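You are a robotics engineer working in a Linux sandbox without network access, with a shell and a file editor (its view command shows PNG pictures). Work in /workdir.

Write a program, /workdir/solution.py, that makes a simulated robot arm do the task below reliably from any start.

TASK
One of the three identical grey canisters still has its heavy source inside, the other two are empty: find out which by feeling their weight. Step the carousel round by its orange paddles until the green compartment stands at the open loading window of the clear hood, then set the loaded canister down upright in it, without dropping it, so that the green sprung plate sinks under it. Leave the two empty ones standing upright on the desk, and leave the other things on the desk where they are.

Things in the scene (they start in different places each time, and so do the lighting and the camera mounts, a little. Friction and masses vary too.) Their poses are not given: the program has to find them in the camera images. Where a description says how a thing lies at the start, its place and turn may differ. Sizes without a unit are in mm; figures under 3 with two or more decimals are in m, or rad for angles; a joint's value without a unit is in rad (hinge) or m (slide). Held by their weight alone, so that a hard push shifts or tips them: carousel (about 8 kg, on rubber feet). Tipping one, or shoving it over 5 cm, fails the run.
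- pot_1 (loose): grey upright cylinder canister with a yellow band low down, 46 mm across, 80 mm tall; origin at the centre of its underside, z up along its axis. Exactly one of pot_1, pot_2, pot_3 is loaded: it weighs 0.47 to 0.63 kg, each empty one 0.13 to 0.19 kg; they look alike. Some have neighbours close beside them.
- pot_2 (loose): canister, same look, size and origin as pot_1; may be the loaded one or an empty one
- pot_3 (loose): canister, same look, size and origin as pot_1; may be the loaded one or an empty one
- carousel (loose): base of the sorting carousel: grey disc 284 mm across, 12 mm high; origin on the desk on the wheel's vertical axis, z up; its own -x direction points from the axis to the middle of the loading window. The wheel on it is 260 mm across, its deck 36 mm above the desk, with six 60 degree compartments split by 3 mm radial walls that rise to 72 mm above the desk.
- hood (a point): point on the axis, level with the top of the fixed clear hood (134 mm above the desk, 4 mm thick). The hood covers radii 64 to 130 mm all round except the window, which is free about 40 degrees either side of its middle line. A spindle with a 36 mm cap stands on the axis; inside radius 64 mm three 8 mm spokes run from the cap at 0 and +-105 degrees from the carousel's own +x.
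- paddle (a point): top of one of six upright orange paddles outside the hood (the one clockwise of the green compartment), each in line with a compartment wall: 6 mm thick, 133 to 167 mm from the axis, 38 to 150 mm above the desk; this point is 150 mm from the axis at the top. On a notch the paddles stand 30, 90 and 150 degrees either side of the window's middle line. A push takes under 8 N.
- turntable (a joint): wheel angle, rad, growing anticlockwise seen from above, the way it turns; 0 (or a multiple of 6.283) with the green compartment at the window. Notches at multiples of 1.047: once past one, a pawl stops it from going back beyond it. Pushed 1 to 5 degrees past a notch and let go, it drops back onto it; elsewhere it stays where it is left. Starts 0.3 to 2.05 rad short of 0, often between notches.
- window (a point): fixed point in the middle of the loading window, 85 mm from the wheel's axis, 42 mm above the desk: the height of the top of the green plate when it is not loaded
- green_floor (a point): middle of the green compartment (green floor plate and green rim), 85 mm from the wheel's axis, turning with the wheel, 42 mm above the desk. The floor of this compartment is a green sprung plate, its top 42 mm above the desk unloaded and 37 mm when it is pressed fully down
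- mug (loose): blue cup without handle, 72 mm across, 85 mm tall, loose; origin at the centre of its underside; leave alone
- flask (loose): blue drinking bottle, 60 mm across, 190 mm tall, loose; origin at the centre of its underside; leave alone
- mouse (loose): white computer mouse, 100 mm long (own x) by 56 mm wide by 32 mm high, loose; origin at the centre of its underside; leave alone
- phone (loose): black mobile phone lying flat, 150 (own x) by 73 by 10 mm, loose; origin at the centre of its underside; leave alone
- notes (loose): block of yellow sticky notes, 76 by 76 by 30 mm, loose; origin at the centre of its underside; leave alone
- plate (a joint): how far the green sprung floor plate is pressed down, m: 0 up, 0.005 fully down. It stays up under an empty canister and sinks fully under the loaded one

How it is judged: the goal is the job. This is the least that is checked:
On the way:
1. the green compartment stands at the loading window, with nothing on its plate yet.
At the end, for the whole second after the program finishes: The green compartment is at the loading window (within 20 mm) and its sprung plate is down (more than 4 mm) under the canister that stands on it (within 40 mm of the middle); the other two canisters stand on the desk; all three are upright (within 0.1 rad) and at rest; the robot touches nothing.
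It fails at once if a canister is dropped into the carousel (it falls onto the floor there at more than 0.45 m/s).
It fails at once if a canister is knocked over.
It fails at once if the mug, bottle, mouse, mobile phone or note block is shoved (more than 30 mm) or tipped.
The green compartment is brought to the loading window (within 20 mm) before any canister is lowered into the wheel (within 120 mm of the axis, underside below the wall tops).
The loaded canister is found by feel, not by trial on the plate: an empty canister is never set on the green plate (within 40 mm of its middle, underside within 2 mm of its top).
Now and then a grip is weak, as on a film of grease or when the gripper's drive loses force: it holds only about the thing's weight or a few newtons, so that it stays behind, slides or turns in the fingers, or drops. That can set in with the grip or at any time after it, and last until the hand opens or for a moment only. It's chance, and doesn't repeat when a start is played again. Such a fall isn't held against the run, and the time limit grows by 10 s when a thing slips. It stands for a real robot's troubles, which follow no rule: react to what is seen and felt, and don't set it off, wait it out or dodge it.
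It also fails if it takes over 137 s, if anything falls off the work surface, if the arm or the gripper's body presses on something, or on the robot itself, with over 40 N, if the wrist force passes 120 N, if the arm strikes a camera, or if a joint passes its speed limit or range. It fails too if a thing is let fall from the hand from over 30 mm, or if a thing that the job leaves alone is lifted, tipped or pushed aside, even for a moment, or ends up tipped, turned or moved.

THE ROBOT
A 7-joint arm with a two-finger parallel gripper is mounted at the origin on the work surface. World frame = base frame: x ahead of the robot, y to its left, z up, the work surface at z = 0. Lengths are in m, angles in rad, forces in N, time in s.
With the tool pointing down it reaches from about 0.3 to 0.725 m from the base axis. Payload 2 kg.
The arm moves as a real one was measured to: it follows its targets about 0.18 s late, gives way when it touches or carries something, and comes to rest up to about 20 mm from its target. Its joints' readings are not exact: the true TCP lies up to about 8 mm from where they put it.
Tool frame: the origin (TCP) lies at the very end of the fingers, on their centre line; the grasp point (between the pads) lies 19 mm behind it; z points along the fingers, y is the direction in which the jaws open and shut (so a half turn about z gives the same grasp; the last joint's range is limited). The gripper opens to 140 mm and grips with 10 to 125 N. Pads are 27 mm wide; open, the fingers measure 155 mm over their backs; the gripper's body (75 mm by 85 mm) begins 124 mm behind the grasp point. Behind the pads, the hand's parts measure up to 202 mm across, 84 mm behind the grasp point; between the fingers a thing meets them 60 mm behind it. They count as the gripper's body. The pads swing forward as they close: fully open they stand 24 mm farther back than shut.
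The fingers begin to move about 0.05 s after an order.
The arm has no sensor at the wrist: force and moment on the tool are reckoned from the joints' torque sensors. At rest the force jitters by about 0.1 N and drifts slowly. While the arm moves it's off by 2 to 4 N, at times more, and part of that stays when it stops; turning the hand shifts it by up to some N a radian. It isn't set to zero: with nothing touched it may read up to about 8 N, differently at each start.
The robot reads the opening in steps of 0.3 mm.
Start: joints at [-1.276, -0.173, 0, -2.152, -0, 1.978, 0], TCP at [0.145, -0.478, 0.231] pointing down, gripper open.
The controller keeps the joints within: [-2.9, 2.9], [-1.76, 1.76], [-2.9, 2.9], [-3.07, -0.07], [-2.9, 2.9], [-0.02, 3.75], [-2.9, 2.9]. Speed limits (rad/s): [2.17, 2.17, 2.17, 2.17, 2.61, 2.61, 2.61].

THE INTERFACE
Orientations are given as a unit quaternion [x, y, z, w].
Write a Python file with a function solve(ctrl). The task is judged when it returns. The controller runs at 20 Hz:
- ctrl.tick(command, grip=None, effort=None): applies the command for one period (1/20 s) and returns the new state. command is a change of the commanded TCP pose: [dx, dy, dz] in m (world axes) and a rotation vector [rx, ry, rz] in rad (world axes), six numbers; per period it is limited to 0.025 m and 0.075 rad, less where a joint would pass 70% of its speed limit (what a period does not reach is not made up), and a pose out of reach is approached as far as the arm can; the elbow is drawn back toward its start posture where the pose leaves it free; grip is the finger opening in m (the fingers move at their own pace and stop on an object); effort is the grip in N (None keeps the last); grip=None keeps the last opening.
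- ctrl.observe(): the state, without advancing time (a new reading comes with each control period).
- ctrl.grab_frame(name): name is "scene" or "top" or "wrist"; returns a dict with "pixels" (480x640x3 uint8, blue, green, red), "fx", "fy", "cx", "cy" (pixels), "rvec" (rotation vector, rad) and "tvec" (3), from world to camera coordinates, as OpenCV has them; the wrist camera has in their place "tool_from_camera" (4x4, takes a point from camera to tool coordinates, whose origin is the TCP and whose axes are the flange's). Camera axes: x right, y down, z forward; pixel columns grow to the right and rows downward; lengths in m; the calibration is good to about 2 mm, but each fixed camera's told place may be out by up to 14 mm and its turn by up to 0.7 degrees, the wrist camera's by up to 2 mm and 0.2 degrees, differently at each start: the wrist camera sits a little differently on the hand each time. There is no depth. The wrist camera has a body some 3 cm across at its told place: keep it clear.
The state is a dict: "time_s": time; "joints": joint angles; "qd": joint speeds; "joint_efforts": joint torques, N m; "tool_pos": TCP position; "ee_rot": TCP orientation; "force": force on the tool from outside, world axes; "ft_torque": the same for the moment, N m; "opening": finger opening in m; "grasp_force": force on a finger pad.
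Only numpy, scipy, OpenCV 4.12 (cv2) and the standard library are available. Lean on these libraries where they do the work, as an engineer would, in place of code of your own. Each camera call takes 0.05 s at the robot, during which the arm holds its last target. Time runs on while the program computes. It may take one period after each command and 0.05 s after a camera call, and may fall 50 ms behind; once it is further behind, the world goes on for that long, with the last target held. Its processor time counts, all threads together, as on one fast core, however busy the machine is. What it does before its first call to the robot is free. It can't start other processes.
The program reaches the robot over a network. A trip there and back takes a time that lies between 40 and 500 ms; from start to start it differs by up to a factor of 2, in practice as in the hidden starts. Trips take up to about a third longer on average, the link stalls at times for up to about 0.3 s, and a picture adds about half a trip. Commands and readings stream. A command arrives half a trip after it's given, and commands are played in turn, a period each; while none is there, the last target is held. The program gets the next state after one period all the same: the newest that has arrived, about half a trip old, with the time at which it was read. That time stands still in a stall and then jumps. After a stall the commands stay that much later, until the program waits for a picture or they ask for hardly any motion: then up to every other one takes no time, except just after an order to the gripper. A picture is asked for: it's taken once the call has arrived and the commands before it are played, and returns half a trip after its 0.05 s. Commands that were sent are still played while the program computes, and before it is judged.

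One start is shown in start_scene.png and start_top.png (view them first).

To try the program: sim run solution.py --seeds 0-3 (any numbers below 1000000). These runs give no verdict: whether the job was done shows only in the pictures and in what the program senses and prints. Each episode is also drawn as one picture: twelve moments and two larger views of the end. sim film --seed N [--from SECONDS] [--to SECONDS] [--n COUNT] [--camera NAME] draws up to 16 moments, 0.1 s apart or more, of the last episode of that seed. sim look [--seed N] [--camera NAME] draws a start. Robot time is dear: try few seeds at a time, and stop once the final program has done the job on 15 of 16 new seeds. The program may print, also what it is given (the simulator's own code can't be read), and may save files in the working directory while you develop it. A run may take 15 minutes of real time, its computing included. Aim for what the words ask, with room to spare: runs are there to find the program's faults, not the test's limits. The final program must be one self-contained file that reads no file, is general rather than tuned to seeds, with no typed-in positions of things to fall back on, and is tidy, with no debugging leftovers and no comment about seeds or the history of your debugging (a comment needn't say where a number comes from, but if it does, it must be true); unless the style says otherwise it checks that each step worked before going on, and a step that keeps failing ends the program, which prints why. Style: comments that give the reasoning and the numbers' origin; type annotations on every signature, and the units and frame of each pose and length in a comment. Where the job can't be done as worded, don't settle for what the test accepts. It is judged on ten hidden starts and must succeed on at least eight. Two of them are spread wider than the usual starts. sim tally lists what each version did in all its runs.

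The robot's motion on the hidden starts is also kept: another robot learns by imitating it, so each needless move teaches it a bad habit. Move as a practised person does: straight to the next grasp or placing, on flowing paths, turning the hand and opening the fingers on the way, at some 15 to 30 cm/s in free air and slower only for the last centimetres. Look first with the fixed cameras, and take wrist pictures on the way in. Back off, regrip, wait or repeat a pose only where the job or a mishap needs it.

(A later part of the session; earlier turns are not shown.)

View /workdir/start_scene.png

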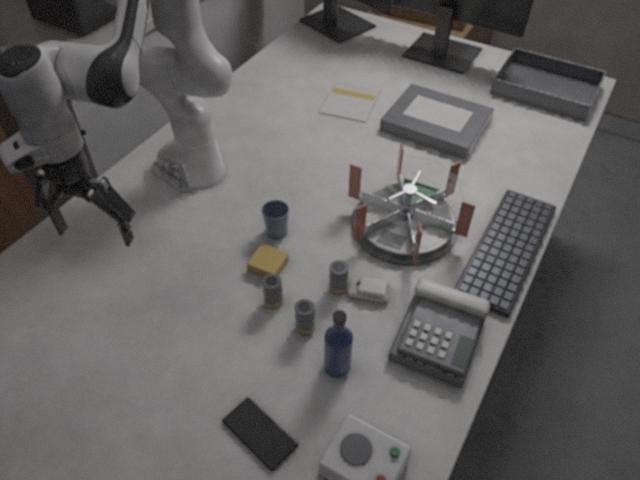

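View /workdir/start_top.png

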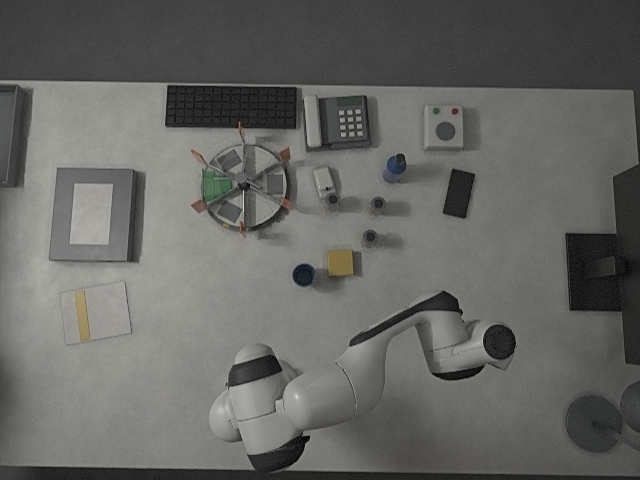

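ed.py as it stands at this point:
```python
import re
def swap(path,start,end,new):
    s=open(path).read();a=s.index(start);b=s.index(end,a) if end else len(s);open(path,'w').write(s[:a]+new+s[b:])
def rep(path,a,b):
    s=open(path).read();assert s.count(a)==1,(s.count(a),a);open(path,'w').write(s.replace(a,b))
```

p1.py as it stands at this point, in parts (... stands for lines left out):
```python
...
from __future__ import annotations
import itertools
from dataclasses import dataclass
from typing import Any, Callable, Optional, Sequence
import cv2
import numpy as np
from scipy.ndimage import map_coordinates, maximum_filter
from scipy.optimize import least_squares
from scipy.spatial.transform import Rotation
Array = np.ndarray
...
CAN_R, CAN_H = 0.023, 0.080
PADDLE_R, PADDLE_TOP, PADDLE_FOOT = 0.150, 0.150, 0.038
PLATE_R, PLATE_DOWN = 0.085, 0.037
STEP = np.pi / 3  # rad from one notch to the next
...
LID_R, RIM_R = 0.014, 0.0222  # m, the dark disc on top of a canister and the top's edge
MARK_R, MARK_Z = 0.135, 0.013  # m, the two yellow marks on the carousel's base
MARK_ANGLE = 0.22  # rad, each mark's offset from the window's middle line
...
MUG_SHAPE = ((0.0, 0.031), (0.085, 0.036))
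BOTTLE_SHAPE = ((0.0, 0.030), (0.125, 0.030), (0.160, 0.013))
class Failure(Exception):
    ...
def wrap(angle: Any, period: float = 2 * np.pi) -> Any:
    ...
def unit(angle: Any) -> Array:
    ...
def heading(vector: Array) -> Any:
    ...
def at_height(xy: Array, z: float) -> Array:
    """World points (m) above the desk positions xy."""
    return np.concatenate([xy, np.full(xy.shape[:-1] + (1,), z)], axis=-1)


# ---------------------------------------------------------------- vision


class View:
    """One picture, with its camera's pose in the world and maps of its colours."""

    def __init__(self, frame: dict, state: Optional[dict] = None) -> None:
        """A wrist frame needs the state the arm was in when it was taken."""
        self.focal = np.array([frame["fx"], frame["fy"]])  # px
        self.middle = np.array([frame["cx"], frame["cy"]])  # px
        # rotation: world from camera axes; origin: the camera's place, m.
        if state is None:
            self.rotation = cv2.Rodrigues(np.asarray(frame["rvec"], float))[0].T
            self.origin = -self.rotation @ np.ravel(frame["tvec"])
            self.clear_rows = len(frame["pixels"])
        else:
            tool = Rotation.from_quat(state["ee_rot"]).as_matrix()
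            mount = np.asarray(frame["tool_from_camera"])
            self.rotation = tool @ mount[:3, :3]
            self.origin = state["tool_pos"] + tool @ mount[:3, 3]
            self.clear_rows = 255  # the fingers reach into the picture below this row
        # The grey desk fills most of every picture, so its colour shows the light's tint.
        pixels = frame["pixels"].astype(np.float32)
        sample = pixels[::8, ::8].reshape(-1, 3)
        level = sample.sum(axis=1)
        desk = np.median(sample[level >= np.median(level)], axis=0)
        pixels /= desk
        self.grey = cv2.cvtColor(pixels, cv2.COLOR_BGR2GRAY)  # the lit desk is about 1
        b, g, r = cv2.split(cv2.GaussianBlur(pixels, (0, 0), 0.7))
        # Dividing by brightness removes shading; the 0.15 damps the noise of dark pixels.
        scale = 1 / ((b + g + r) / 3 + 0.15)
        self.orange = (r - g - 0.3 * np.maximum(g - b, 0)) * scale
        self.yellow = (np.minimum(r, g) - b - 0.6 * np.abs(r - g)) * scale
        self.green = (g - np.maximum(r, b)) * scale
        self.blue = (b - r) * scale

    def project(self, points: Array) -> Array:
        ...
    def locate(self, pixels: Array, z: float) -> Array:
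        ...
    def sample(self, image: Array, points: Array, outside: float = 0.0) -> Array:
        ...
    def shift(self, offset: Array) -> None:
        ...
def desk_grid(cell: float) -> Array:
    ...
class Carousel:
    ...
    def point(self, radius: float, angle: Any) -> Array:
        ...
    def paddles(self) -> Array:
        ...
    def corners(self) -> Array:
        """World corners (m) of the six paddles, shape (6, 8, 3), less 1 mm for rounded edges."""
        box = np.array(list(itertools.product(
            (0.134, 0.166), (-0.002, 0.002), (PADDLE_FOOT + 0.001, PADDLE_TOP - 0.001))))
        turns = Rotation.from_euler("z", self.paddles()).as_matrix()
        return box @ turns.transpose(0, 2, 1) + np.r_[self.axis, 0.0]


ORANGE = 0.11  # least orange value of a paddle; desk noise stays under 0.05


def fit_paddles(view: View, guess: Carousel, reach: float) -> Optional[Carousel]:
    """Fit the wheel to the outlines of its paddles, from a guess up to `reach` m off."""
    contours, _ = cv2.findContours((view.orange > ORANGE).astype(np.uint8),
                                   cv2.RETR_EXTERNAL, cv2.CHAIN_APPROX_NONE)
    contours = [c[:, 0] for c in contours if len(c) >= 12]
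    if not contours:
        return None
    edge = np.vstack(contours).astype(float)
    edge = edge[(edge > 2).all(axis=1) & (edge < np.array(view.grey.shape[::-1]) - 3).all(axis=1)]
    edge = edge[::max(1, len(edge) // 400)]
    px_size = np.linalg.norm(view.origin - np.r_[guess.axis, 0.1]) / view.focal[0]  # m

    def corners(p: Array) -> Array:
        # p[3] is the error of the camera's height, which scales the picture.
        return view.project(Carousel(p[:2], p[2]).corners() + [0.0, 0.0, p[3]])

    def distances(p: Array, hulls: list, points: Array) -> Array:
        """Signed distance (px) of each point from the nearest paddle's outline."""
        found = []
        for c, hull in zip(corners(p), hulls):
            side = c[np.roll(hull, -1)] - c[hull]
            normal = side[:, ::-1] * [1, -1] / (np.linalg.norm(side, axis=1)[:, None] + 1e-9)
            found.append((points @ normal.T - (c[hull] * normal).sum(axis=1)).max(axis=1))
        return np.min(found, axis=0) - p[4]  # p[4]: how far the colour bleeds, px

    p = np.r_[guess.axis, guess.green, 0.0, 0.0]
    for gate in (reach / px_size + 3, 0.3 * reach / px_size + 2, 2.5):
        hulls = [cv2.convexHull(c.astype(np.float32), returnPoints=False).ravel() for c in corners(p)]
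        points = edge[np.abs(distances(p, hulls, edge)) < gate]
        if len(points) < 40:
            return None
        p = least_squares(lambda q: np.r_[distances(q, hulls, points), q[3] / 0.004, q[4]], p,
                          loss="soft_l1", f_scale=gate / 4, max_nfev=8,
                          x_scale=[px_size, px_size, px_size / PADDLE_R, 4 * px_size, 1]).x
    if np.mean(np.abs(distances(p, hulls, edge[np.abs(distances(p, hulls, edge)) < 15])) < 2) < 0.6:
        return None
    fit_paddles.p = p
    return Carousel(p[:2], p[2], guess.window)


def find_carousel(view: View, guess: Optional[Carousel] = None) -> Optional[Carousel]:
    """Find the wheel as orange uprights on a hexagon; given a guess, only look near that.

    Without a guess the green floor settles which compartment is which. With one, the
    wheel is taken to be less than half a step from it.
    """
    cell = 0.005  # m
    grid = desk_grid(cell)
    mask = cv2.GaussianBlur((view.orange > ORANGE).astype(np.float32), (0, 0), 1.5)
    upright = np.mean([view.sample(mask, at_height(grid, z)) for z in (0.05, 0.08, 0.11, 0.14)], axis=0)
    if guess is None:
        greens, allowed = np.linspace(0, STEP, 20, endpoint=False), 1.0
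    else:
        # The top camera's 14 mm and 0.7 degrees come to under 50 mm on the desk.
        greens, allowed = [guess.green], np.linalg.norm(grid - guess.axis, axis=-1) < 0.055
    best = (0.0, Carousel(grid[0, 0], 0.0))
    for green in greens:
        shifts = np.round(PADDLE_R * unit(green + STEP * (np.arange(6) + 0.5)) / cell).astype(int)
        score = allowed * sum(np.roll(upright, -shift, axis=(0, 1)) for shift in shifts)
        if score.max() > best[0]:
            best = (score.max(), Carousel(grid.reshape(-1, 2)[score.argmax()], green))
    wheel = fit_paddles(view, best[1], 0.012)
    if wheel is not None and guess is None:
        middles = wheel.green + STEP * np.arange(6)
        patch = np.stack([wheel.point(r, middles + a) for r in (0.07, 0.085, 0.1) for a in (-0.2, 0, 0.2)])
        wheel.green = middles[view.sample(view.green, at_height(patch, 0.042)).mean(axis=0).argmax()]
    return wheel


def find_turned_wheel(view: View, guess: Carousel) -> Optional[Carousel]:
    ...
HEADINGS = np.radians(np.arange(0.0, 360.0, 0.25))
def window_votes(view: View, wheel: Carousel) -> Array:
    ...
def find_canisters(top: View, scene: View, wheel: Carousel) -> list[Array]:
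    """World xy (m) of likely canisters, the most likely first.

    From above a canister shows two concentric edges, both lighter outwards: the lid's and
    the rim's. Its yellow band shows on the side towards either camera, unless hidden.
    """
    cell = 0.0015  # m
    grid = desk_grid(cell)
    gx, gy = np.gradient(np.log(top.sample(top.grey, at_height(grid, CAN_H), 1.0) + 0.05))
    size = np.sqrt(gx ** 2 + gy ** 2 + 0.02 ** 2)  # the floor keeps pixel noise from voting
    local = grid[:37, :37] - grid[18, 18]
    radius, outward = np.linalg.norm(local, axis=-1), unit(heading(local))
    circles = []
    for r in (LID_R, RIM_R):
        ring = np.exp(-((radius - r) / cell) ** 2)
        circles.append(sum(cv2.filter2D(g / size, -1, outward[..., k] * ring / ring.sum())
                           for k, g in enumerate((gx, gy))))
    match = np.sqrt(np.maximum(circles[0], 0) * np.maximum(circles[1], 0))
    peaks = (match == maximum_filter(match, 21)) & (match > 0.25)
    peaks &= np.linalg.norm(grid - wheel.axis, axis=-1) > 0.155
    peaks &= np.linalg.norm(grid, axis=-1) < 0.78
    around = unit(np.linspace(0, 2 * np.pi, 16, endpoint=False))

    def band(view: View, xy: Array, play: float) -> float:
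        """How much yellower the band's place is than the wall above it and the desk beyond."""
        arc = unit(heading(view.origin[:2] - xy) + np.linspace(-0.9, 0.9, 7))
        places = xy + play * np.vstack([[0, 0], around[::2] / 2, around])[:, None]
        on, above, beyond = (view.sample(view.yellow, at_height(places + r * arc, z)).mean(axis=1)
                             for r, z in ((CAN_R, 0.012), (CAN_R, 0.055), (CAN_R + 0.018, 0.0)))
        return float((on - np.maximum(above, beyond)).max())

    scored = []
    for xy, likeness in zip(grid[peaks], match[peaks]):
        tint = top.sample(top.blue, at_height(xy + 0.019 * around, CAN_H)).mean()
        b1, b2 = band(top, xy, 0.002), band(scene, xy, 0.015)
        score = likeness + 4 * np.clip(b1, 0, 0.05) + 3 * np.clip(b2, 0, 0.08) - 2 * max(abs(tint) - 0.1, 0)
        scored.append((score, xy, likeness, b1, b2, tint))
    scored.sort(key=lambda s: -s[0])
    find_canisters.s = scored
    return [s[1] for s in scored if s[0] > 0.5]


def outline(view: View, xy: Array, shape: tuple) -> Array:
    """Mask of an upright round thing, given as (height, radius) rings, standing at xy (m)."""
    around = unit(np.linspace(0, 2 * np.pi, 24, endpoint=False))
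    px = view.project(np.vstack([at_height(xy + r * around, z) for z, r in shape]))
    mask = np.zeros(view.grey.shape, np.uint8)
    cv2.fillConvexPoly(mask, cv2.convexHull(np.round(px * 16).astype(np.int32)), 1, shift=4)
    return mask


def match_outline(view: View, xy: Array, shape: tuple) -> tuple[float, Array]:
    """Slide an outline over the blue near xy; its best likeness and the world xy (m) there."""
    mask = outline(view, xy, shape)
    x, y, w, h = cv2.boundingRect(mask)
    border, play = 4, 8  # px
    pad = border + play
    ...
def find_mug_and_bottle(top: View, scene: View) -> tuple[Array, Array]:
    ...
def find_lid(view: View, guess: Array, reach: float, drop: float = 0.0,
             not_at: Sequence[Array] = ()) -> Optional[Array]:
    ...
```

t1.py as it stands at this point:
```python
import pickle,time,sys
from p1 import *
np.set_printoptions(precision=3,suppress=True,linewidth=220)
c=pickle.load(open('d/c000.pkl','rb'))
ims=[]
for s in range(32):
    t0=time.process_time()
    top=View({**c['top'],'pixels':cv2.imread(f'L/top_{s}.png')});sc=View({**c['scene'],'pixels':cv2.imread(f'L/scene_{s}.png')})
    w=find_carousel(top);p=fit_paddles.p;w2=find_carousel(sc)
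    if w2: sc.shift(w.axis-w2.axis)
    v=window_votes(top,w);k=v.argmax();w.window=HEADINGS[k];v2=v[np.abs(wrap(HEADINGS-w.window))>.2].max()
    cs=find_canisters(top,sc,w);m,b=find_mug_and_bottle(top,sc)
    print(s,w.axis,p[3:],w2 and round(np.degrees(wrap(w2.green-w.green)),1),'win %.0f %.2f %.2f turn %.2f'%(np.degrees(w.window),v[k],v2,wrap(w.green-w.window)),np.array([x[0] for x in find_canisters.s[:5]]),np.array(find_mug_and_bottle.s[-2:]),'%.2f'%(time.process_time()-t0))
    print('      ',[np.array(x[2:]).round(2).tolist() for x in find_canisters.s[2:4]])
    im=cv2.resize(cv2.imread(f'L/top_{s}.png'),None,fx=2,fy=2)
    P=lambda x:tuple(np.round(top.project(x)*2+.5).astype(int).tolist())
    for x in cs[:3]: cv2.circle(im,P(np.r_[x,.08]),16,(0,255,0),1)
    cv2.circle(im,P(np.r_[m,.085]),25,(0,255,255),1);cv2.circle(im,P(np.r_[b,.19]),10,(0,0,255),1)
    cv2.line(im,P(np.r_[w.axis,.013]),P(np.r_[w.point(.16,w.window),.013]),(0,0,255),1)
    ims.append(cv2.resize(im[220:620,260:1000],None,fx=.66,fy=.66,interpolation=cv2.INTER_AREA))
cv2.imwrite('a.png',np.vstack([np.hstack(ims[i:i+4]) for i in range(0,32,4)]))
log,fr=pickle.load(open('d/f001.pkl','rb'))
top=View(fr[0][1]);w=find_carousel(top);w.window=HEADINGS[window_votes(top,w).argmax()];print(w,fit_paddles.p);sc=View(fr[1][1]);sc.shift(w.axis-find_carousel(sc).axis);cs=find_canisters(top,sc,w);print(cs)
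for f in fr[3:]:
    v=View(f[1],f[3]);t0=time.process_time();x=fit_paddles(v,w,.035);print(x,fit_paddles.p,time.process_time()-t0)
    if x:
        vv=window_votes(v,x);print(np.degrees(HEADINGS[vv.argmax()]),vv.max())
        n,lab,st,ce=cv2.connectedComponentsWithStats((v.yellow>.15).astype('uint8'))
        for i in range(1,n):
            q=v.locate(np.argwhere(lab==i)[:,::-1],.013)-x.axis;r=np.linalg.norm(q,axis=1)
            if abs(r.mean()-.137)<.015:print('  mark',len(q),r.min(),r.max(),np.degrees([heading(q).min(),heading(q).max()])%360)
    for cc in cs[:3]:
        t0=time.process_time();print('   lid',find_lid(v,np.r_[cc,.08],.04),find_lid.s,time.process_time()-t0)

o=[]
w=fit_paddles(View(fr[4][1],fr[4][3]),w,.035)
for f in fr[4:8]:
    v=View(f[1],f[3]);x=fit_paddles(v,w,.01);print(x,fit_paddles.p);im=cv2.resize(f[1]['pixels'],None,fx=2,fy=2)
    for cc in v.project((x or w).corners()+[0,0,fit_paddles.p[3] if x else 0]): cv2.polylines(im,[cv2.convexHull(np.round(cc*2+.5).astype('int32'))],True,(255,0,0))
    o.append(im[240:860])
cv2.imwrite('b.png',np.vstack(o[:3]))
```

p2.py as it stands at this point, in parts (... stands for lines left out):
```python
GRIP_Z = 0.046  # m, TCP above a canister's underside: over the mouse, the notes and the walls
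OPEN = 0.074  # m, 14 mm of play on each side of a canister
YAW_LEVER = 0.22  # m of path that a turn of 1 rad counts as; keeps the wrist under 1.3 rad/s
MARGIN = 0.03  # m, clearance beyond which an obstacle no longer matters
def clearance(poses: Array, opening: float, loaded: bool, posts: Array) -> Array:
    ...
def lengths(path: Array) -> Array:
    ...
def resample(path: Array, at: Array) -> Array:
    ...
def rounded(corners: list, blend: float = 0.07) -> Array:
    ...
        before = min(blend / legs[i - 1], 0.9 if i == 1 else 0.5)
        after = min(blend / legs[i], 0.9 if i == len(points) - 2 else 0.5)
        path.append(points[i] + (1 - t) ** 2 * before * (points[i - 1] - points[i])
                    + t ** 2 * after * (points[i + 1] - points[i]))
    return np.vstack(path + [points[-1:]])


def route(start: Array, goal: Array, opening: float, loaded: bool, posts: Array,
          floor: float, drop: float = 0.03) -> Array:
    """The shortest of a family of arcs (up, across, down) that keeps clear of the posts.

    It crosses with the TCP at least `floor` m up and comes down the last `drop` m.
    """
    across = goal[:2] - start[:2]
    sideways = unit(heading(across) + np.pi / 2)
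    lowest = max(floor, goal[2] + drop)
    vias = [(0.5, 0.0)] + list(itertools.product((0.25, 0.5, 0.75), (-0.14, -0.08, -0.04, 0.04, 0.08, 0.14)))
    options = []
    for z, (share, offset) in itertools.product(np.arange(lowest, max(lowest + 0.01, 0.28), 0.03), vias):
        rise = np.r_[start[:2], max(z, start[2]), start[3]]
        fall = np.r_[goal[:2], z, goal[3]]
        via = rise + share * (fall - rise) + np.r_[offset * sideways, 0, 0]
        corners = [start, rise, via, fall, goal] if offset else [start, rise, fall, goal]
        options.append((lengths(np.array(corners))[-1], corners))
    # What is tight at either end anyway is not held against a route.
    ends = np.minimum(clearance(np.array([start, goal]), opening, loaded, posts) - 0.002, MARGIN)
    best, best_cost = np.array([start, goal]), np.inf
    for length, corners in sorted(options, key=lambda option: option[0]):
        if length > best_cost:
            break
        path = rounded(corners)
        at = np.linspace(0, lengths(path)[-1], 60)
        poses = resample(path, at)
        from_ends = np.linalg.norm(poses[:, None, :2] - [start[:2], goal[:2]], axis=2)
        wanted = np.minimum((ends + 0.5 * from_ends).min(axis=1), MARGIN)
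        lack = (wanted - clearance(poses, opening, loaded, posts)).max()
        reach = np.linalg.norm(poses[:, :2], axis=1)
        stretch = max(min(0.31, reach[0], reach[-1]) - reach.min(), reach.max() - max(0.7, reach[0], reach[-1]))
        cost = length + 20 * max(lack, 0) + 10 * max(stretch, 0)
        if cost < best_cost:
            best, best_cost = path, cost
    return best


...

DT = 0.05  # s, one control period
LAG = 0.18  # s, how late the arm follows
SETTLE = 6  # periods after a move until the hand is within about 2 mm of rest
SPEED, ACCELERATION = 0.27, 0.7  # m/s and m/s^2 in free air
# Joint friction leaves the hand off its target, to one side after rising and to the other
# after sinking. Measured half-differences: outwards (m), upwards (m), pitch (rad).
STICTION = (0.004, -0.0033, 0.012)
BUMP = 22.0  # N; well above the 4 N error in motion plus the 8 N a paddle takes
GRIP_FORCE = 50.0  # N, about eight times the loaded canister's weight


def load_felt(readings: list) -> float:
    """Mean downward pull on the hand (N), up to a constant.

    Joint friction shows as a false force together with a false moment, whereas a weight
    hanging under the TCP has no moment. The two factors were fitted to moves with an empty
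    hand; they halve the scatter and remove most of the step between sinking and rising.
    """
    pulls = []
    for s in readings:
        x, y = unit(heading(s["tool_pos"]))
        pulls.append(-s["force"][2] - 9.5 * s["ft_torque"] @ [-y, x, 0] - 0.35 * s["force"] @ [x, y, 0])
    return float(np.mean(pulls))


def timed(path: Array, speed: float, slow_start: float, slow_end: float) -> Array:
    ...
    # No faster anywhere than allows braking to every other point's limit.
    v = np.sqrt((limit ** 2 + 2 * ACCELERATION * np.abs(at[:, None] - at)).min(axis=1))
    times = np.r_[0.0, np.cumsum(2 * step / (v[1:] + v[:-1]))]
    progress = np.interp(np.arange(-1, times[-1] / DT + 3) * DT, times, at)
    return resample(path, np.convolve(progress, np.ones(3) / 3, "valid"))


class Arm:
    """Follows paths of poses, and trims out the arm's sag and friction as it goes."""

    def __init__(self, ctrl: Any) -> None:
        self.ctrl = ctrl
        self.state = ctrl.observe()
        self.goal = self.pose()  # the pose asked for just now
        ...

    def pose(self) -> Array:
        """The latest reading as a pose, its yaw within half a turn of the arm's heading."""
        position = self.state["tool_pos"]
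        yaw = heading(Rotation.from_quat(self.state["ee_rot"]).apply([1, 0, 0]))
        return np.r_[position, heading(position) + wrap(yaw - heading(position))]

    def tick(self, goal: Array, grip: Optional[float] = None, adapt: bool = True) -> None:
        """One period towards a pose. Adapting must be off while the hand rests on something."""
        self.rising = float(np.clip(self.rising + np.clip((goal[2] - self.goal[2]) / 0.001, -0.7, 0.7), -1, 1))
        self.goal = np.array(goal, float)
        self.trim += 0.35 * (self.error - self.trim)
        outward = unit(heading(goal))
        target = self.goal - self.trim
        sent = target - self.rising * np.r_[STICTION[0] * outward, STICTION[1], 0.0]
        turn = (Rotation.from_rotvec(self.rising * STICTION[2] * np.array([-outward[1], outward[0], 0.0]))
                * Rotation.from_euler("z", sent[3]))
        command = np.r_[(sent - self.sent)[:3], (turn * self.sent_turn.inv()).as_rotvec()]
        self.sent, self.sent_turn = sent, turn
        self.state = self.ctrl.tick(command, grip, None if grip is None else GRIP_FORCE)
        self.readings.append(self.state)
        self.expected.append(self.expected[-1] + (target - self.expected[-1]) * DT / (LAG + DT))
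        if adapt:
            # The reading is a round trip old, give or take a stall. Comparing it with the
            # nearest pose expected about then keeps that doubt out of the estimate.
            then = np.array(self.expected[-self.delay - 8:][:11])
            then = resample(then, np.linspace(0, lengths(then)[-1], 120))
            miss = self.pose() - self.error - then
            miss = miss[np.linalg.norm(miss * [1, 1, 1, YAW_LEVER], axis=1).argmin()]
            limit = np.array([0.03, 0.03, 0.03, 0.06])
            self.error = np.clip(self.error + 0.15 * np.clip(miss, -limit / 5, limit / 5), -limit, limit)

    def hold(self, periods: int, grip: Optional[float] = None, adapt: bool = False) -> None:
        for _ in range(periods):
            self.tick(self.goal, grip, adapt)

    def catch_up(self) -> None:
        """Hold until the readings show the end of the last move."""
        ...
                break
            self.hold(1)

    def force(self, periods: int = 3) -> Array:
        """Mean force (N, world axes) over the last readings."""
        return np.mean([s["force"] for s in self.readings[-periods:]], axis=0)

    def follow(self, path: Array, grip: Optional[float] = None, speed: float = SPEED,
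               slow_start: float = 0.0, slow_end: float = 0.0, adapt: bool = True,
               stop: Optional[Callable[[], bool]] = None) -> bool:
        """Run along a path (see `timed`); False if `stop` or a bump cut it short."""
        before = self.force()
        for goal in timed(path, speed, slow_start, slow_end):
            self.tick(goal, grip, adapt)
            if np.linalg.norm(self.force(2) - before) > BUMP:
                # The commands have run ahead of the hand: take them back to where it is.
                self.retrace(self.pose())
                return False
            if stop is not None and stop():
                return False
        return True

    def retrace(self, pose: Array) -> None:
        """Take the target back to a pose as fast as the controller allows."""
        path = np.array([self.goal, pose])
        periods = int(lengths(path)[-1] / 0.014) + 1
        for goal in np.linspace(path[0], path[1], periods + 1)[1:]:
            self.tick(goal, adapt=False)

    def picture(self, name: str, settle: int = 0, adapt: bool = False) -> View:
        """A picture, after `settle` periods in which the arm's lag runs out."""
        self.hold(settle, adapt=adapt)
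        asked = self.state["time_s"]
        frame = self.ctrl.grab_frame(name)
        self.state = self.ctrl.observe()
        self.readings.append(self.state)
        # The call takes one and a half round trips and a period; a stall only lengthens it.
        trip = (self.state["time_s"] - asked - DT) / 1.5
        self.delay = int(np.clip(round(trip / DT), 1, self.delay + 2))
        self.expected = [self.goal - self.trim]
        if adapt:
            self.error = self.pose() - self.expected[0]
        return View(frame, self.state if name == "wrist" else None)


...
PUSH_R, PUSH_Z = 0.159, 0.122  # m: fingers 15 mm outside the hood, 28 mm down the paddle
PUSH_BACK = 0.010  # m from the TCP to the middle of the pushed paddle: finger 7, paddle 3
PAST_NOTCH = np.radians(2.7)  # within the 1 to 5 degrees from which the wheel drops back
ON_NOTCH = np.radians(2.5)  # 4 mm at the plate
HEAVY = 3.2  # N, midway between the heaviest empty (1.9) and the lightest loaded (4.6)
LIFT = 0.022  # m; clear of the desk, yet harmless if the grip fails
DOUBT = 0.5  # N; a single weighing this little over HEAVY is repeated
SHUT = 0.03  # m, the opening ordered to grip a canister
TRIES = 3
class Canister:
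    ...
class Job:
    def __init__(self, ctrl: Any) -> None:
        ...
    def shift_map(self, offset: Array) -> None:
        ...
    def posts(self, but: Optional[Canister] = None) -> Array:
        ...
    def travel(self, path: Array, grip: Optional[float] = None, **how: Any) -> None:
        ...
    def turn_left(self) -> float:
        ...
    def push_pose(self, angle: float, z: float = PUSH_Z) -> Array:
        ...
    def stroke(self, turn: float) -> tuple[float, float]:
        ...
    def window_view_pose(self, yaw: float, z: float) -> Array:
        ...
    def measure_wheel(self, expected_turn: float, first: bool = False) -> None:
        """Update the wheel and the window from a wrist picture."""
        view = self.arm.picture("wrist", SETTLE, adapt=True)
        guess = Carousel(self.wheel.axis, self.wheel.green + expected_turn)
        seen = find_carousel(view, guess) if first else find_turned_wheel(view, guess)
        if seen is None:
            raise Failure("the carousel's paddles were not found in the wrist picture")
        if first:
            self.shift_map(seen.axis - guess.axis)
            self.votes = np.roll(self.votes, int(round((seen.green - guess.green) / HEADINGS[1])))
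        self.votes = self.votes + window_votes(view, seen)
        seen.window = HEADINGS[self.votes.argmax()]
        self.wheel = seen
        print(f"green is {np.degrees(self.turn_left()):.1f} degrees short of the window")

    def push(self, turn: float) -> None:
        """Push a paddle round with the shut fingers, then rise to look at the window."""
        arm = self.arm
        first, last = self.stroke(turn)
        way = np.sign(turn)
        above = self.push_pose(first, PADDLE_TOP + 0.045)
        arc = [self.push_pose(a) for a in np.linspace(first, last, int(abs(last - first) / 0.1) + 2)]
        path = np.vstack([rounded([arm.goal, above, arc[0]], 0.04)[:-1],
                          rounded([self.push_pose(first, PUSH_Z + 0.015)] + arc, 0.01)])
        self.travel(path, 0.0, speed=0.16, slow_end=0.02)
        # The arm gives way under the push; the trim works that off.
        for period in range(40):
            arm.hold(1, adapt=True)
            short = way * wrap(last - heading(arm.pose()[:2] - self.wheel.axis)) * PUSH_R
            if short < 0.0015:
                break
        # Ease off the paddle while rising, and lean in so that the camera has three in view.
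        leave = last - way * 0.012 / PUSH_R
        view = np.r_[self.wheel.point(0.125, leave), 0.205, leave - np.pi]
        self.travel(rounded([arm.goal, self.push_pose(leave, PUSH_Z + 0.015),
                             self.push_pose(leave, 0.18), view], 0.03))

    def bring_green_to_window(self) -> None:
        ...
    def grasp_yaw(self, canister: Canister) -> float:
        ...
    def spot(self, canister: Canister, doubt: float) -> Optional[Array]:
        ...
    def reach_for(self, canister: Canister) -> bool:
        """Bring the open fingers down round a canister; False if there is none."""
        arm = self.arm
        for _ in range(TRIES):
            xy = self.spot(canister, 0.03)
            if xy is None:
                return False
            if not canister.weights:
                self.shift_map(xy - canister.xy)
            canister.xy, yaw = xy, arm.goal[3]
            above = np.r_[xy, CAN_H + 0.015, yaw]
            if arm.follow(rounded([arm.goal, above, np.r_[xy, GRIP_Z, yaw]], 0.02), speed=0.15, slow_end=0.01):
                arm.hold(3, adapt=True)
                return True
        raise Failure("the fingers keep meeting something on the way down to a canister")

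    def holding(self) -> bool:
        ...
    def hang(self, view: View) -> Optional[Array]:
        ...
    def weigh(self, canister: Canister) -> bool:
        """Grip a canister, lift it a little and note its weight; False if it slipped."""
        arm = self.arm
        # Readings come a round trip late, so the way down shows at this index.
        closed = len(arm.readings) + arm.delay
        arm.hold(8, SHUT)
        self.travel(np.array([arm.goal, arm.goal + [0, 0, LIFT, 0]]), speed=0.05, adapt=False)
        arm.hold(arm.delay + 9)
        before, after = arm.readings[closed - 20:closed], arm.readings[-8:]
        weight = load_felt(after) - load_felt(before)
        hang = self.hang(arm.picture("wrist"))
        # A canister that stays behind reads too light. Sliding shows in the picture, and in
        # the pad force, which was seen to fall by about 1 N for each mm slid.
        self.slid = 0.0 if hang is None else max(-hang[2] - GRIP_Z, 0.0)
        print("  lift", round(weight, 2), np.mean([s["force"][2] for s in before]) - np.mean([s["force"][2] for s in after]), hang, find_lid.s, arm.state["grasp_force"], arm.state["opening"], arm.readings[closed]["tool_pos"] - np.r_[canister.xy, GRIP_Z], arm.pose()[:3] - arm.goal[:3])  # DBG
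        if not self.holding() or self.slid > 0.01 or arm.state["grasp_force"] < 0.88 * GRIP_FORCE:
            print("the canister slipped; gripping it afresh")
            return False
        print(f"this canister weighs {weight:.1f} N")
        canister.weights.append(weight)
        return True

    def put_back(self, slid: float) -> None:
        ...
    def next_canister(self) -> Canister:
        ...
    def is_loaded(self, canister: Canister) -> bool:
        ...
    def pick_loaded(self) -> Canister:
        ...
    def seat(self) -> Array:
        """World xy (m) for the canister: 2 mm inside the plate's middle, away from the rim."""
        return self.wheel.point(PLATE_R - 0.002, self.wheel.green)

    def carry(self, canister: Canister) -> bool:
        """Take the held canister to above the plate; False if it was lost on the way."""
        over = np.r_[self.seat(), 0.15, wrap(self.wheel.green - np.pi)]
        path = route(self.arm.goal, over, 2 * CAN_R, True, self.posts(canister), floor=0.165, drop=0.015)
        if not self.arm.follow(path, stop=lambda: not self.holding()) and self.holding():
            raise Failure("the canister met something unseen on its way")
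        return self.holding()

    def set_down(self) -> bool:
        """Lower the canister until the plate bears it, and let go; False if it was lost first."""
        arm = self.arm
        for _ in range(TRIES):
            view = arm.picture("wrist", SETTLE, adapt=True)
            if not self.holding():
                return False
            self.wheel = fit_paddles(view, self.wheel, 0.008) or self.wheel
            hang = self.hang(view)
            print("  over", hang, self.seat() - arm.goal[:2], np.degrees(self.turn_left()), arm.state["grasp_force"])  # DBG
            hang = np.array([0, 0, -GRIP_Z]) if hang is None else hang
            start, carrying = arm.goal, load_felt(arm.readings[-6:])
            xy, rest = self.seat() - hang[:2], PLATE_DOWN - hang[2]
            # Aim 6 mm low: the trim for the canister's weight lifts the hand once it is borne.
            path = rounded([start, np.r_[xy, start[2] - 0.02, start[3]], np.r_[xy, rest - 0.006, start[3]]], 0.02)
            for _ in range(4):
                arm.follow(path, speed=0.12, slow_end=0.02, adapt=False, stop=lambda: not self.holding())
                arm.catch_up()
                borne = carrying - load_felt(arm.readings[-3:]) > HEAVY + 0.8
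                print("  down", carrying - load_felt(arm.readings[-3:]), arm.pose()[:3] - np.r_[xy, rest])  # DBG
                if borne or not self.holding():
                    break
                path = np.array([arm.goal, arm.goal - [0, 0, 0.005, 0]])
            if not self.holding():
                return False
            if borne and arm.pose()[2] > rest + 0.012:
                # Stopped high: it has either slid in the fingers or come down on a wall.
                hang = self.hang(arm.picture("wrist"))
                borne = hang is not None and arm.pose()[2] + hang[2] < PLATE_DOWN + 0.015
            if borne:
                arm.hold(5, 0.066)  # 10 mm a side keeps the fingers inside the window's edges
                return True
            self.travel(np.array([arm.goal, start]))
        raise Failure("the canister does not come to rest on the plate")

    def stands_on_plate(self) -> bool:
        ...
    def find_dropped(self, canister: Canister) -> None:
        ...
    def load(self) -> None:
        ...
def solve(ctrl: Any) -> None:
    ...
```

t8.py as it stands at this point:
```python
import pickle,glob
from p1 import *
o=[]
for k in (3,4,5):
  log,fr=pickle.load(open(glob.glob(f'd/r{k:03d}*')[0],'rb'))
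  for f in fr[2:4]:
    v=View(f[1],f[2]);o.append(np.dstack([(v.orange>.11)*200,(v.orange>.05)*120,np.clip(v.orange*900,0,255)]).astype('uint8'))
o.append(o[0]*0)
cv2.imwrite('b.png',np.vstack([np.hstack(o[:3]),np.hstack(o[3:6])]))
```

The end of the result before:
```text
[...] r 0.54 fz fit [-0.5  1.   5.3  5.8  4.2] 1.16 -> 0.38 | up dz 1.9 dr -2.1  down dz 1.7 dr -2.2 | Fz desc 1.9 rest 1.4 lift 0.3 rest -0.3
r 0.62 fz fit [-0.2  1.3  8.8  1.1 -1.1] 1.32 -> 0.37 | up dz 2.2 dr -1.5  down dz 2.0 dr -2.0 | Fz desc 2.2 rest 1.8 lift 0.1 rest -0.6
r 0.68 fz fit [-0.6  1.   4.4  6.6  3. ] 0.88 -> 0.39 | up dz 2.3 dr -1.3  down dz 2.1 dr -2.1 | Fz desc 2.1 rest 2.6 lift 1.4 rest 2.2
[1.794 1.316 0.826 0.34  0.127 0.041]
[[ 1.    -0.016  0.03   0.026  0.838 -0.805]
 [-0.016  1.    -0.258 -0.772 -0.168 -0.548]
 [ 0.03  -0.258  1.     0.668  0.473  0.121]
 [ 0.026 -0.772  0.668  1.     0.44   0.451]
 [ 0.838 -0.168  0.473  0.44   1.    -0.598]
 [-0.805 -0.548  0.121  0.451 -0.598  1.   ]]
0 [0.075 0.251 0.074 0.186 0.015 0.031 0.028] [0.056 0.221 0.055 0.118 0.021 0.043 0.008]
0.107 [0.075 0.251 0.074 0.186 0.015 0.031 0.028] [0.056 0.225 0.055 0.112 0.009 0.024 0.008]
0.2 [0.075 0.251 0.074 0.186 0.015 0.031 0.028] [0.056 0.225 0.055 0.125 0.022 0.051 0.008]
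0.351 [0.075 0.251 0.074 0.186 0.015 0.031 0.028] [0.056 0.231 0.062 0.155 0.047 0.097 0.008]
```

```bash
cd /workdir; cat > e5.py <<'E'
from ed import *
f='p1.py'
swap(f,'ORANGE = 0.11','def fit_paddles','')
rep(f,'''        self.orange = (r - g - 0.3 * np.maximum(g - b, 0)) * scale
''','''        self.orange = paddle_mask((r - g - 0.3 * np.maximum(g - b, 0)) * scale)
''')
rep(f,'''class View:''','''def paddle_mask(orange: Array) -> Array:
    """Mask of the paddles, from a map of how orange each pixel is.

    Their tops always measure over 0.15, but glare can bring a side down to 0.07, so faint
    orange counts where it joins strong orange. A third of the nearby peak marks the edge.
    """
    faint = orange > np.maximum(0.05, cv2.dilate(orange, np.ones((3, 3))) / 3)
    _, parts = cv2.connectedComponents(faint.astype(np.uint8))
    return (np.isin(parts, np.unique(parts[orange > 0.15])) & faint).astype(np.uint8)


class View:''')
s=open(f).read().replace('(view.orange > ORANGE).astype(np.uint8),\n                                   cv2.RETR','view.orange, cv2.RETR').replace('(view.orange > ORANGE)','view.orange');open(f,'w').write(s)
swap(f,'    if np.mean(np.abs(distances(p, hulls, edge[','    fit_paddles.p','''    miss = np.abs(distances(p, hulls, edge))
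    fit_paddles.q = np.sum(miss < 2.5) / np.sum(miss < 15)  # DBG
    if np.sum(miss < 2.5) < 0.5 * np.sum(miss < 15):
        return None
''')
swap(f,'    scored = []\n    for xy, likeness in zip','def outline','''    scored = []
    for xy, likeness in zip(grid[peaks], match[peaks]):
        lid, ring, beyond = (top.sample(top.grey, at_height(xy + r * around, CAN_H), 1.0)
                             for r in (0.008, 0.018, 0.045))
        tint = top.sample(top.blue, at_height(xy + 0.018 * around, CAN_H)).mean()
        # Glare weakens the edges, but the ring stays an even grey, darker than the desk.
        darker = 1 - np.percentile(ring, 80) / np.percentile(beyond, 70)
        uneven = (ring.std() + lid.std()) / (ring.mean() + 0.05)
        score = (likeness + 4 * np.clip(band(top, xy, 0.002), 0, 0.05) + 2 * np.clip(band(scene, xy, 0.015), 0, 0.08)
                 + 1.5 * min(darker, 0.15) - max(uneven - 0.15, 0) - 2 * max(abs(tint) - 0.1, 0))
        scored.append((score, xy, likeness, darker, uneven, tint))
    found: list[Array] = []
    find_canisters.s = []  # DBG
    for score, xy, *rest in sorted(scored, key=lambda s: -s[0]):
        if score > 0.5 and all(np.linalg.norm(xy - other) > 2 * CAN_R for other in found):
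            found.append(xy)
            find_canisters.s.append((score, xy, *rest))  # DBG
    return found


''')
f='p2.py'
swap(f,'def load_felt','def timed','')
rep(f,"STICTION = (0.004, -0.0033, 0.012)","STICTION = (0.0027, -0.0023, 0.012)")
rep(f,"GRIP_FORCE = 50.0  # N, about eight times the loaded canister's weight\n",'''GRIP_FORCE = 50.0  # N, about eight times the loaded canister's weight
# Which of x, y, z and yaw are being trimmed. Against a contact the trim would wind up.
FREE, SIDEWAYS, FROZEN = np.ones(4), np.array([1.0, 1.0, 0.0, 1.0]), np.zeros(4)
''')
s=open(f).read()
s=s.replace("adapt: bool = True","adapt: Array = FREE").replace("adapt: bool = False","adapt: Array = FROZEN").replace("adapt=True","adapt=FREE").replace("adapt=False","adapt=FROZEN")
s=s.replace("        if adapt:\n            # The reading","        if adapt.any():\n            # The reading").replace("self.error + 0.15 * np.clip(","self.error + 0.15 * adapt * np.clip(")
s=s.replace("        if adapt:\n            self.error = self.pose() - self.expected[0]\n","        self.error += adapt * (self.pose() - self.expected[0] - self.error)\n")
s=s.replace('"""One period towards a pose. Adapting must be off while the hand rests on something."""','"""One period towards a pose."""')
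open(f,'w').write(s)
rep(f,'''    def follow(''','''    def sag(self, reading: dict) -> float:
        """How far (m) a reading lies below the present target, friction allowed for."""
        return float(self.goal[2] - self.trim[2] - reading["tool_pos"][2])

    def follow(''')
rep(f,'''class Arm:''','''def load_change(sag: float, pull: float) -> float:
    """Load (N) put on the hand, from the growth of its sag (m) and of the downward force (N).

    The force alone is too rough: friction leaves it about 1.3 N off after every move. The
    arm gives way by about 1.75 mm per N and repeats to 0.5 mm, so the sag counts for more.
    """
    return 0.8 * sag / 0.00175 + 0.2 * pull


class Arm:''')
rep(f,'''            if arm.follow(rounded([arm.goal, above, np.r_[xy, GRIP_Z, yaw]], 0.02), speed=0.15, slow_end=0.01):
                arm.hold(3, adapt=FREE)''','''            path = rounded([arm.goal, above, np.r_[xy, GRIP_Z, yaw]], 0.02)
            if arm.follow(path, speed=0.15, slow_end=0.01, adapt=SIDEWAYS):
                arm.hold(3, adapt=SIDEWAYS)''')
swap(f,'        self.travel(np.array([arm.goal, arm.goal + [0, 0, LIFT','        # A canister that stays','''        self.travel(np.array([arm.goal, arm.goal + [0, 0, LIFT, 0]]), speed=0.05, adapt=FROZEN)
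        arm.hold(arm.delay + 2)
        hang = self.hang(arm.picture("wrist"))
        lowest = min(arm.readings[closed - 2:closed + 8], key=lambda s: s["tool_pos"][2])
        sag = arm.sag(arm.state) - (arm.sag(lowest) - LIFT)
        before, after = ([s["force"][2] for s in part] for part in (arm.readings[closed - 20:closed], arm.readings[-8:]))
        # With an empty hand the force reads 1.7 N lower after rising than while sinking.
        weight = load_change(sag, np.mean(before) - np.mean(after) - 1.7)
''')
rep(f,'print("  lift", round(weight, 2), np.mean([s["force"][2] for s in before]) - np.mean([s["force"][2] for s in after]), hang','print("  lift r %.2f sag %.1f pull %.1f" % (np.linalg.norm(canister.xy), sag * 1e3, np.mean(before) - np.mean(after) - 1.7), hang')
rep(f,"start, carrying = arm.goal, load_felt(arm.readings[-6:])","start, carrying, sag = arm.goal, arm.force(10)[2], arm.sag(arm.state)")
rep(f,"# Aim 6 mm low: the trim for the canister's weight lifts the hand once it is borne.","# Aim 11 mm low: the arm springs up by about 10 mm as the plate takes the weight.")
rep(f,"rest - 0.006,","rest - 0.011,")
rep(f,"speed=0.12, slow_end=0.02, adapt=FROZEN,","speed=0.12, slow_end=0.025, adapt=SIDEWAYS,")
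rep(f,"borne = carrying - load_felt(arm.readings[-3:]) > HEAVY + 0.8","relief = -load_change(arm.sag(arm.state) - sag, carrying - arm.force()[2])\n                borne = relief > HEAVY + 0.5")
rep(f,'print("  down", carrying - load_felt(arm.readings[-3:]),','print("  down", relief, arm.force()[2] - carrying,')
rep(f,"2 mm inside the plate's middle","3 mm inside the plate's middle")
rep(f,"PLATE_R - 0.002, self.wheel.green","PLATE_R - 0.003, self.wheel.green")
swap(f,"        over = np.r_[self.seat(), 0.15","        if not self.arm.follow(path, stop",'''        over = np.r_[self.seat(), 0.135, wrap(self.wheel.green - np.pi)]
        gate = self.wheel.point(0.21, self.wheel.window)
        path = route(self.arm.goal, over, 2 * CAN_R, True, self.posts(canister), floor=0.17, gate=gate)
''')
swap(f,"def route(","    # What is tight",'''def route(start: Array, goal: Array, opening: float, loaded: bool, posts: Array,
          floor: float, gate: Optional[Array] = None) -> Array:
    """The shortest of a family of arcs (up, across, down) that keeps clear of the posts.

    It crosses with the TCP at least `floor` m up, through the world xy `gate` (m) if that
    helps, and comes straight down at the end. With a load low arcs are preferred, as a
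    canister that slips then has less far to fall.
    """
    lowest = max(floor, goal[2] + 0.03)
    vias = [(0.5, 0.0)] + list(itertools.product((0.25, 0.5, 0.75), (-0.14, -0.08, -0.04, 0.04, 0.08, 0.14)))
    tails = [[goal[:2]]] + ([] if gate is None else [[gate, goal[:2]]])
    options = []
    for z, (share, offset), tail in itertools.product(np.arange(lowest, max(lowest + 0.01, 0.28), 0.03), vias, tails):
        rise = np.r_[start[:2], max(z, start[2]), start[3]]
        ahead = [np.r_[xy, z, goal[3]] for xy in tail]
        across = ahead[0] - rise
        via = rise + share * across + np.r_[offset * unit(heading(across) + np.pi / 2), 0, 0]
        corners = [start, rise] + ([via] if offset else []) + ahead + [goal]
        options.append((lengths(np.array(corners))[-1] + loaded * 2 * (z - lowest), corners))
''')
E
python3 e5.py; cat > t1.py <<'E'
import pickle,time,sys,glob
from p1 import *
np.set_printoptions(precision=2,suppress=True,linewidth=220)
c=pickle.load(open('d/c000.pkl','rb'))
for s in range(32):
    top=View({**c['top'],'pixels':cv2.imread(f'L/top_{s}.png')});sc=View({**c['scene'],'pixels':cv2.imread(f'L/scene_{s}.png')})
    w=find_carousel(top);q=fit_paddles.q;w2=find_carousel(sc)
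    if w2: sc.shift(w.axis-w2.axis)
    v=window_votes(top,w);k=v.argmax();w.window=HEADINGS[k];v2=v[np.abs(wrap(HEADINGS-w.window))>.2].max()
    cs=find_canisters(top,sc,w);m,b=find_mug_and_bottle(top,sc)
    print(s,'%.2f %.2f'%(q,fit_paddles.q),w2 is None,'win %.0f %.2f %.2f'%(np.degrees(w.window),v[k],v2),np.array([x[0] for x in find_canisters.s[:5]]),[np.r_[x[1],x[2:]].round(2).tolist() for x in find_canisters.s[2:4]])
for k in (2,3,4,5):
    log,fr=pickle.load(open(glob.glob(f'd/r{k:03d}*')[0],'rb'));w=find_carousel(View(fr[0][1]));x=find_carousel(View(fr[2][1],fr[2][2]),w);print(w,x,fit_paddles.q,fit_paddles.p*1e3)
E
OMP_NUM_THREADS=1 python3 t1.py
```

```text
0 1.00 1.00 False win 161 0.70 0.40 [1.42 1.25 1.25 0.68 0.63] [[0.6, -0.27, 0.82, 0.3, 0.05, 0.04], [0.61, -0.32, 0.49, 0.29, 0.18, 0.11]]
1 1.00 0.98 False win 227 1.38 0.40 [1.37 1.37 1.35 0.77 0.67] [[0.49, -0.01, 0.83, 0.39, 0.06, 0.03], [0.61, -0.33, 0.6, 0.37, 0.17, 0.14]]
2 1.00 0.99 False win 174 1.29 0.60 [1.25 1.08 1.04 0.82 0.73] [[0.4, -0.2, 0.79, 0.42, 0.07, 0.01], [0.58, -0.38, 0.49, 0.34, 0.12, 0.1]]
3 1.00 0.94 False win 187 1.35 0.52 [1.09 0.97 0.96 0.7  0.7 ] [[0.59, -0.37, 0.62, 0.31, 0.07, 0.04], [0.53, -0.42, 0.46, 0.17, 0.13, 0.01]]
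4 1.00 1.00 False win 191 1.40 0.70 [1.42 1.39 1.35 0.77 0.72] [[0.43, -0.1, 0.9, 0.41, 0.06, 0.03], [0.59, -0.39, 0.48, 0.21, 0.15, 0.1]]
5 0.99 0.99 False win 195 1.29 0.61 [1.37 1.24 1.15 0.67 0.64] [[0.62, -0.26, 0.81, 0.4, 0.06, 0.03], [0.4, -0.34, 0.47, 0.13, 0.13, 0.0]]
6 1.00 0.99 False win 186 0.88 0.44 [1.25 1.24 1.23 0.6  0.53] [[0.54, -0.26, 0.9, 0.33, 0.07, 0.03], [0.38, 0.66, 0.38, 0.16, 0.17, 0.03]]
7 1.00 0.99 False win 161 0.69 0.39 [1.22 1.09 0.77 0.71 0.71] [[0.36, -0.09, 0.53, 0.19, 0.1, -0.01], [0.43, 0.3, 0.48, 0.16, 0.08, -0.01]]
8 1.00 1.00 False win 220 0.97 0.40 [1.29 1.29 1.06 0.75 0.67] [[0.62, -0.31, 0.68, 0.29, 0.06, 0.05], [0.66, -0.27, 0.5, 0.15, 0.1, 0.0]]
9 1.00 0.97 False win 0 0.00 0.00 [1.3  1.25 0.98 0.69 0.63] [[0.44, -0.07, 0.53, 0.3, 0.07, 0.03], [0.55, -0.38, 0.47, 0.2, 0.1, -0.0]]
10 1.00 1.00 False win 158 1.14 0.53 [1.38 1.23 1.16 0.69 0.6 ] [[0.45, -0.04, 0.71, 0.32, 0.06, 0.02], [0.16, -0.54, 0.55, 0.28, 0.24, 0.02]]
11 1.00 1.00 False win 152 1.03 0.63 [1.47 1.39 1.29 0.64 0.62] [[0.35, -0.33, 0.82, 0.41, 0.05, 0.04], [0.55, -0.39, 0.44, 0.18, 0.21, 0.07]]
12 1.00 0.99 False win 184 1.39 0.46 [1.27 1.23 1.22 0.66 0.65] [[0.48, -0.38, 0.71, 0.37, 0.07, 0.04], [0.42, 0.06, 0.43, 0.15, 0.13, -0.01]]
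13 1.00 0.99 False win 214 1.07 0.51 [1.34 1.27 1.16 0.63 0.61] [[0.41, -0.23, 0.74, 0.37, 0.04, 0.01], [0.67, 0.02, 0.44, 0.13, 0.14, -0.01]]
14 1.00 1.00 False win 201 1.36 0.68 [1.05 1.04 0.9  0.71 0.68] [[0.6, -0.35, 0.57, 0.45, 0.13, 0.07], [0.53, -0.31, 0.31, 0.31, 0.13, 0.02]]
15 1.00 1.00 False win 151 0.88 0.36 [1.03 1.03 0.87 0.75 0.68] [[0.56, -0.36, 0.55, 0.35, 0.19, 0.04], [0.65, -0.2, 0.54, 0.2, 0.18, -0.0]]
16 1.00 1.00 False win 194 1.30 0.66 [1.25 1.11 1.07 0.73 0.7 ] [[0.48, -0.28, 0.57, 0.33, 0.07, 0.03], [0.66, -0.37, 0.38, 0.21, 0.12, 0.01]]
17 1.00 1.00 False win 192 1.24 0.37 [1.37 1.34 1.33 0.67 0.65] [[0.53, -0.12, 0.89, 0.38, 0.05, 0.01], [0.54, -0.18, 0.44, 0.15, 0.13, -0.0]]
18 1.00 1.00 False win 190 1.35 0.40 [1.31 1.17 1.16 0.71 0.59] [[0.54, -0.39, 0.62, 0.28, 0.08, 0.06], [0.17, -0.57, 0.53, 0.17, 0.19, 0.04]]
19 1.00 1.00 False win 161 0.62 0.33 [1.24 1.14 0.98 0.8  0.71] [[0.47, -0.34, 0.58, 0.38, 0.08, 0.02], [0.61, -0.31, 0.45, 0.23, 0.1, 0.0]]
20 1.00 1.00 False win 168 1.12 0.37 [1.36 1.27 1.24 0.62 0.59] [[0.54, -0.21, 0.76, 0.41, 0.07, 0.03], [0.6, -0.26, 0.38, 0.19, 0.1, 0.0]]
21 1.00 0.99 False win 170 0.44 0.22 [1.07 1.03 0.96 0.78 0.75] [[0.53, -0.09, 0.54, 0.27, 0.06, 0.02], [0.19, -0.43, 0.61, 0.17, 0.2, 0.02]]
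22 1.00 0.99 False win 213 1.31 0.39 [1.28 1.2  1.16 0.76 0.63] [[0.58, -0.19, 0.72, 0.45, 0.06, 0.04], [0.21, -0.46, 0.53, 0.16, 0.15, 0.02]]
23 1.00 1.00 False win 229 0.69 0.39 [1.   0.99 0.96 0.91 0.69] [[0.57, -0.21, 0.53, 0.28, 0.1, 0.03], [0.62, -0.38, 0.62, 0.47, 0.15, 0.08]]
24 1.00 1.00 False win 184 1.30 0.63 [1.25 1.14 0.97 0.7  0.66] [[0.43, 0.01, 0.54, 0.33, 0.05, 0.03], [0.18, -0.45, 0.51, 0.13, 0.15, 0.01]]
25 1.00 1.00 False win 170 0.82 0.38 [1.   0.88 0.84 0.75 0.68] [[0.43, -0.35, 0.46, 0.35, 0.13, -0.0], [0.6, -0.35, 0.53, 0.41, 0.11, 0.06]]
26 1.00 1.00 False win 203 0.84 0.40 [1.39 1.35 1.33 0.75 0.64] [[0.53, -0.06, 0.87, 0.36, 0.06, 0.01], [0.15, -0.57, 0.62, 0.31, 0.25, -0.0]]
27 1.00 0.98 False win 209 1.10 0.32 [1.17 1.12 0.81 0.78 0.75] [[0.63, -0.17, 0.57, 0.18, 0.13, 0.01], [0.22, -0.45, 0.59, 0.23, 0.19, 0.01]]
28 0.98 0.97 False win 207 0.38 0.00 [1.15 0.97 0.95 0.9  0.72] [[0.54, -0.42, 0.49, 0.33, 0.13, 0.04], [0.59, -0.46, 0.56, 0.52, 0.12, 0.07]]
29 1.00 0.97 False win 205 0.93 0.41 [1.21 1.04 0.93 0.77 0.7 ] [[0.56, -0.09, 0.55, 0.39, 0.06, 0.01], [0.32, 0.12, 0.54, 0.15, 0.14, -0.0]]
30 1.00 1.00 False win 197 0.70 0.40 [1.18 1.15 1.07 0.75 0.67] [[0.45, -0.46, 0.58, 0.34, 0.06, 0.02], [0.43, -0.4, 0.52, 0.35, 0.16, -0.0]]
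31 1.00 1.00 False win 180 0.61 0.27 [1.21 1.2  1.2  0.87 0.76] [[0.35, -0.24, 0.77, 0.39, 0.06, 0.02], [0.4, -0.22, 0.6, 0.24, 0.12, 0.01]]
Carousel(axis=array([0.57, 0.23]), green=np.float64(2.4116818271781013), window=0.0) Carousel(axis=array([0.59, 0.2 ]), green=np.float64(2.3982044816490005), window=0.0) 0.9434389140271493 [ 589.08  199.53 2398.2     7.29  679.8 ]
Carousel(axis=array([0.6 , 0.24]), green=np.float64(2.4050029606419203), window=0.0) Carousel(axis=array([0.62, 0.22]), green=np.float64(2.381970450033743), window=0.0) 0.8115942028985508 [ 618.02  224.05 2381.97    6.04  411.  ]
Carousel(axis=array([0.56, 0.2 ]), green=np.float64(1.3049578216161475), window=0.0) Carousel(axis=array([0.56, 0.19]), green=np.float64(1.2867519114909656), window=0.0) 0.9197080291970803 [ 560.96  190.78 1286.75   10.5   -31.29]
Carousel(axis=array([0.56, 0.16]), green=np.float64(0.8231748990250797), window=0.0) Carousel(axis=array([0.58, 0.15]), green=np.float64(0.8051102582633322), window=0.0) 0.8915343915343915 [ 578.44  151.96  805.11    7.06 1063.11]
```

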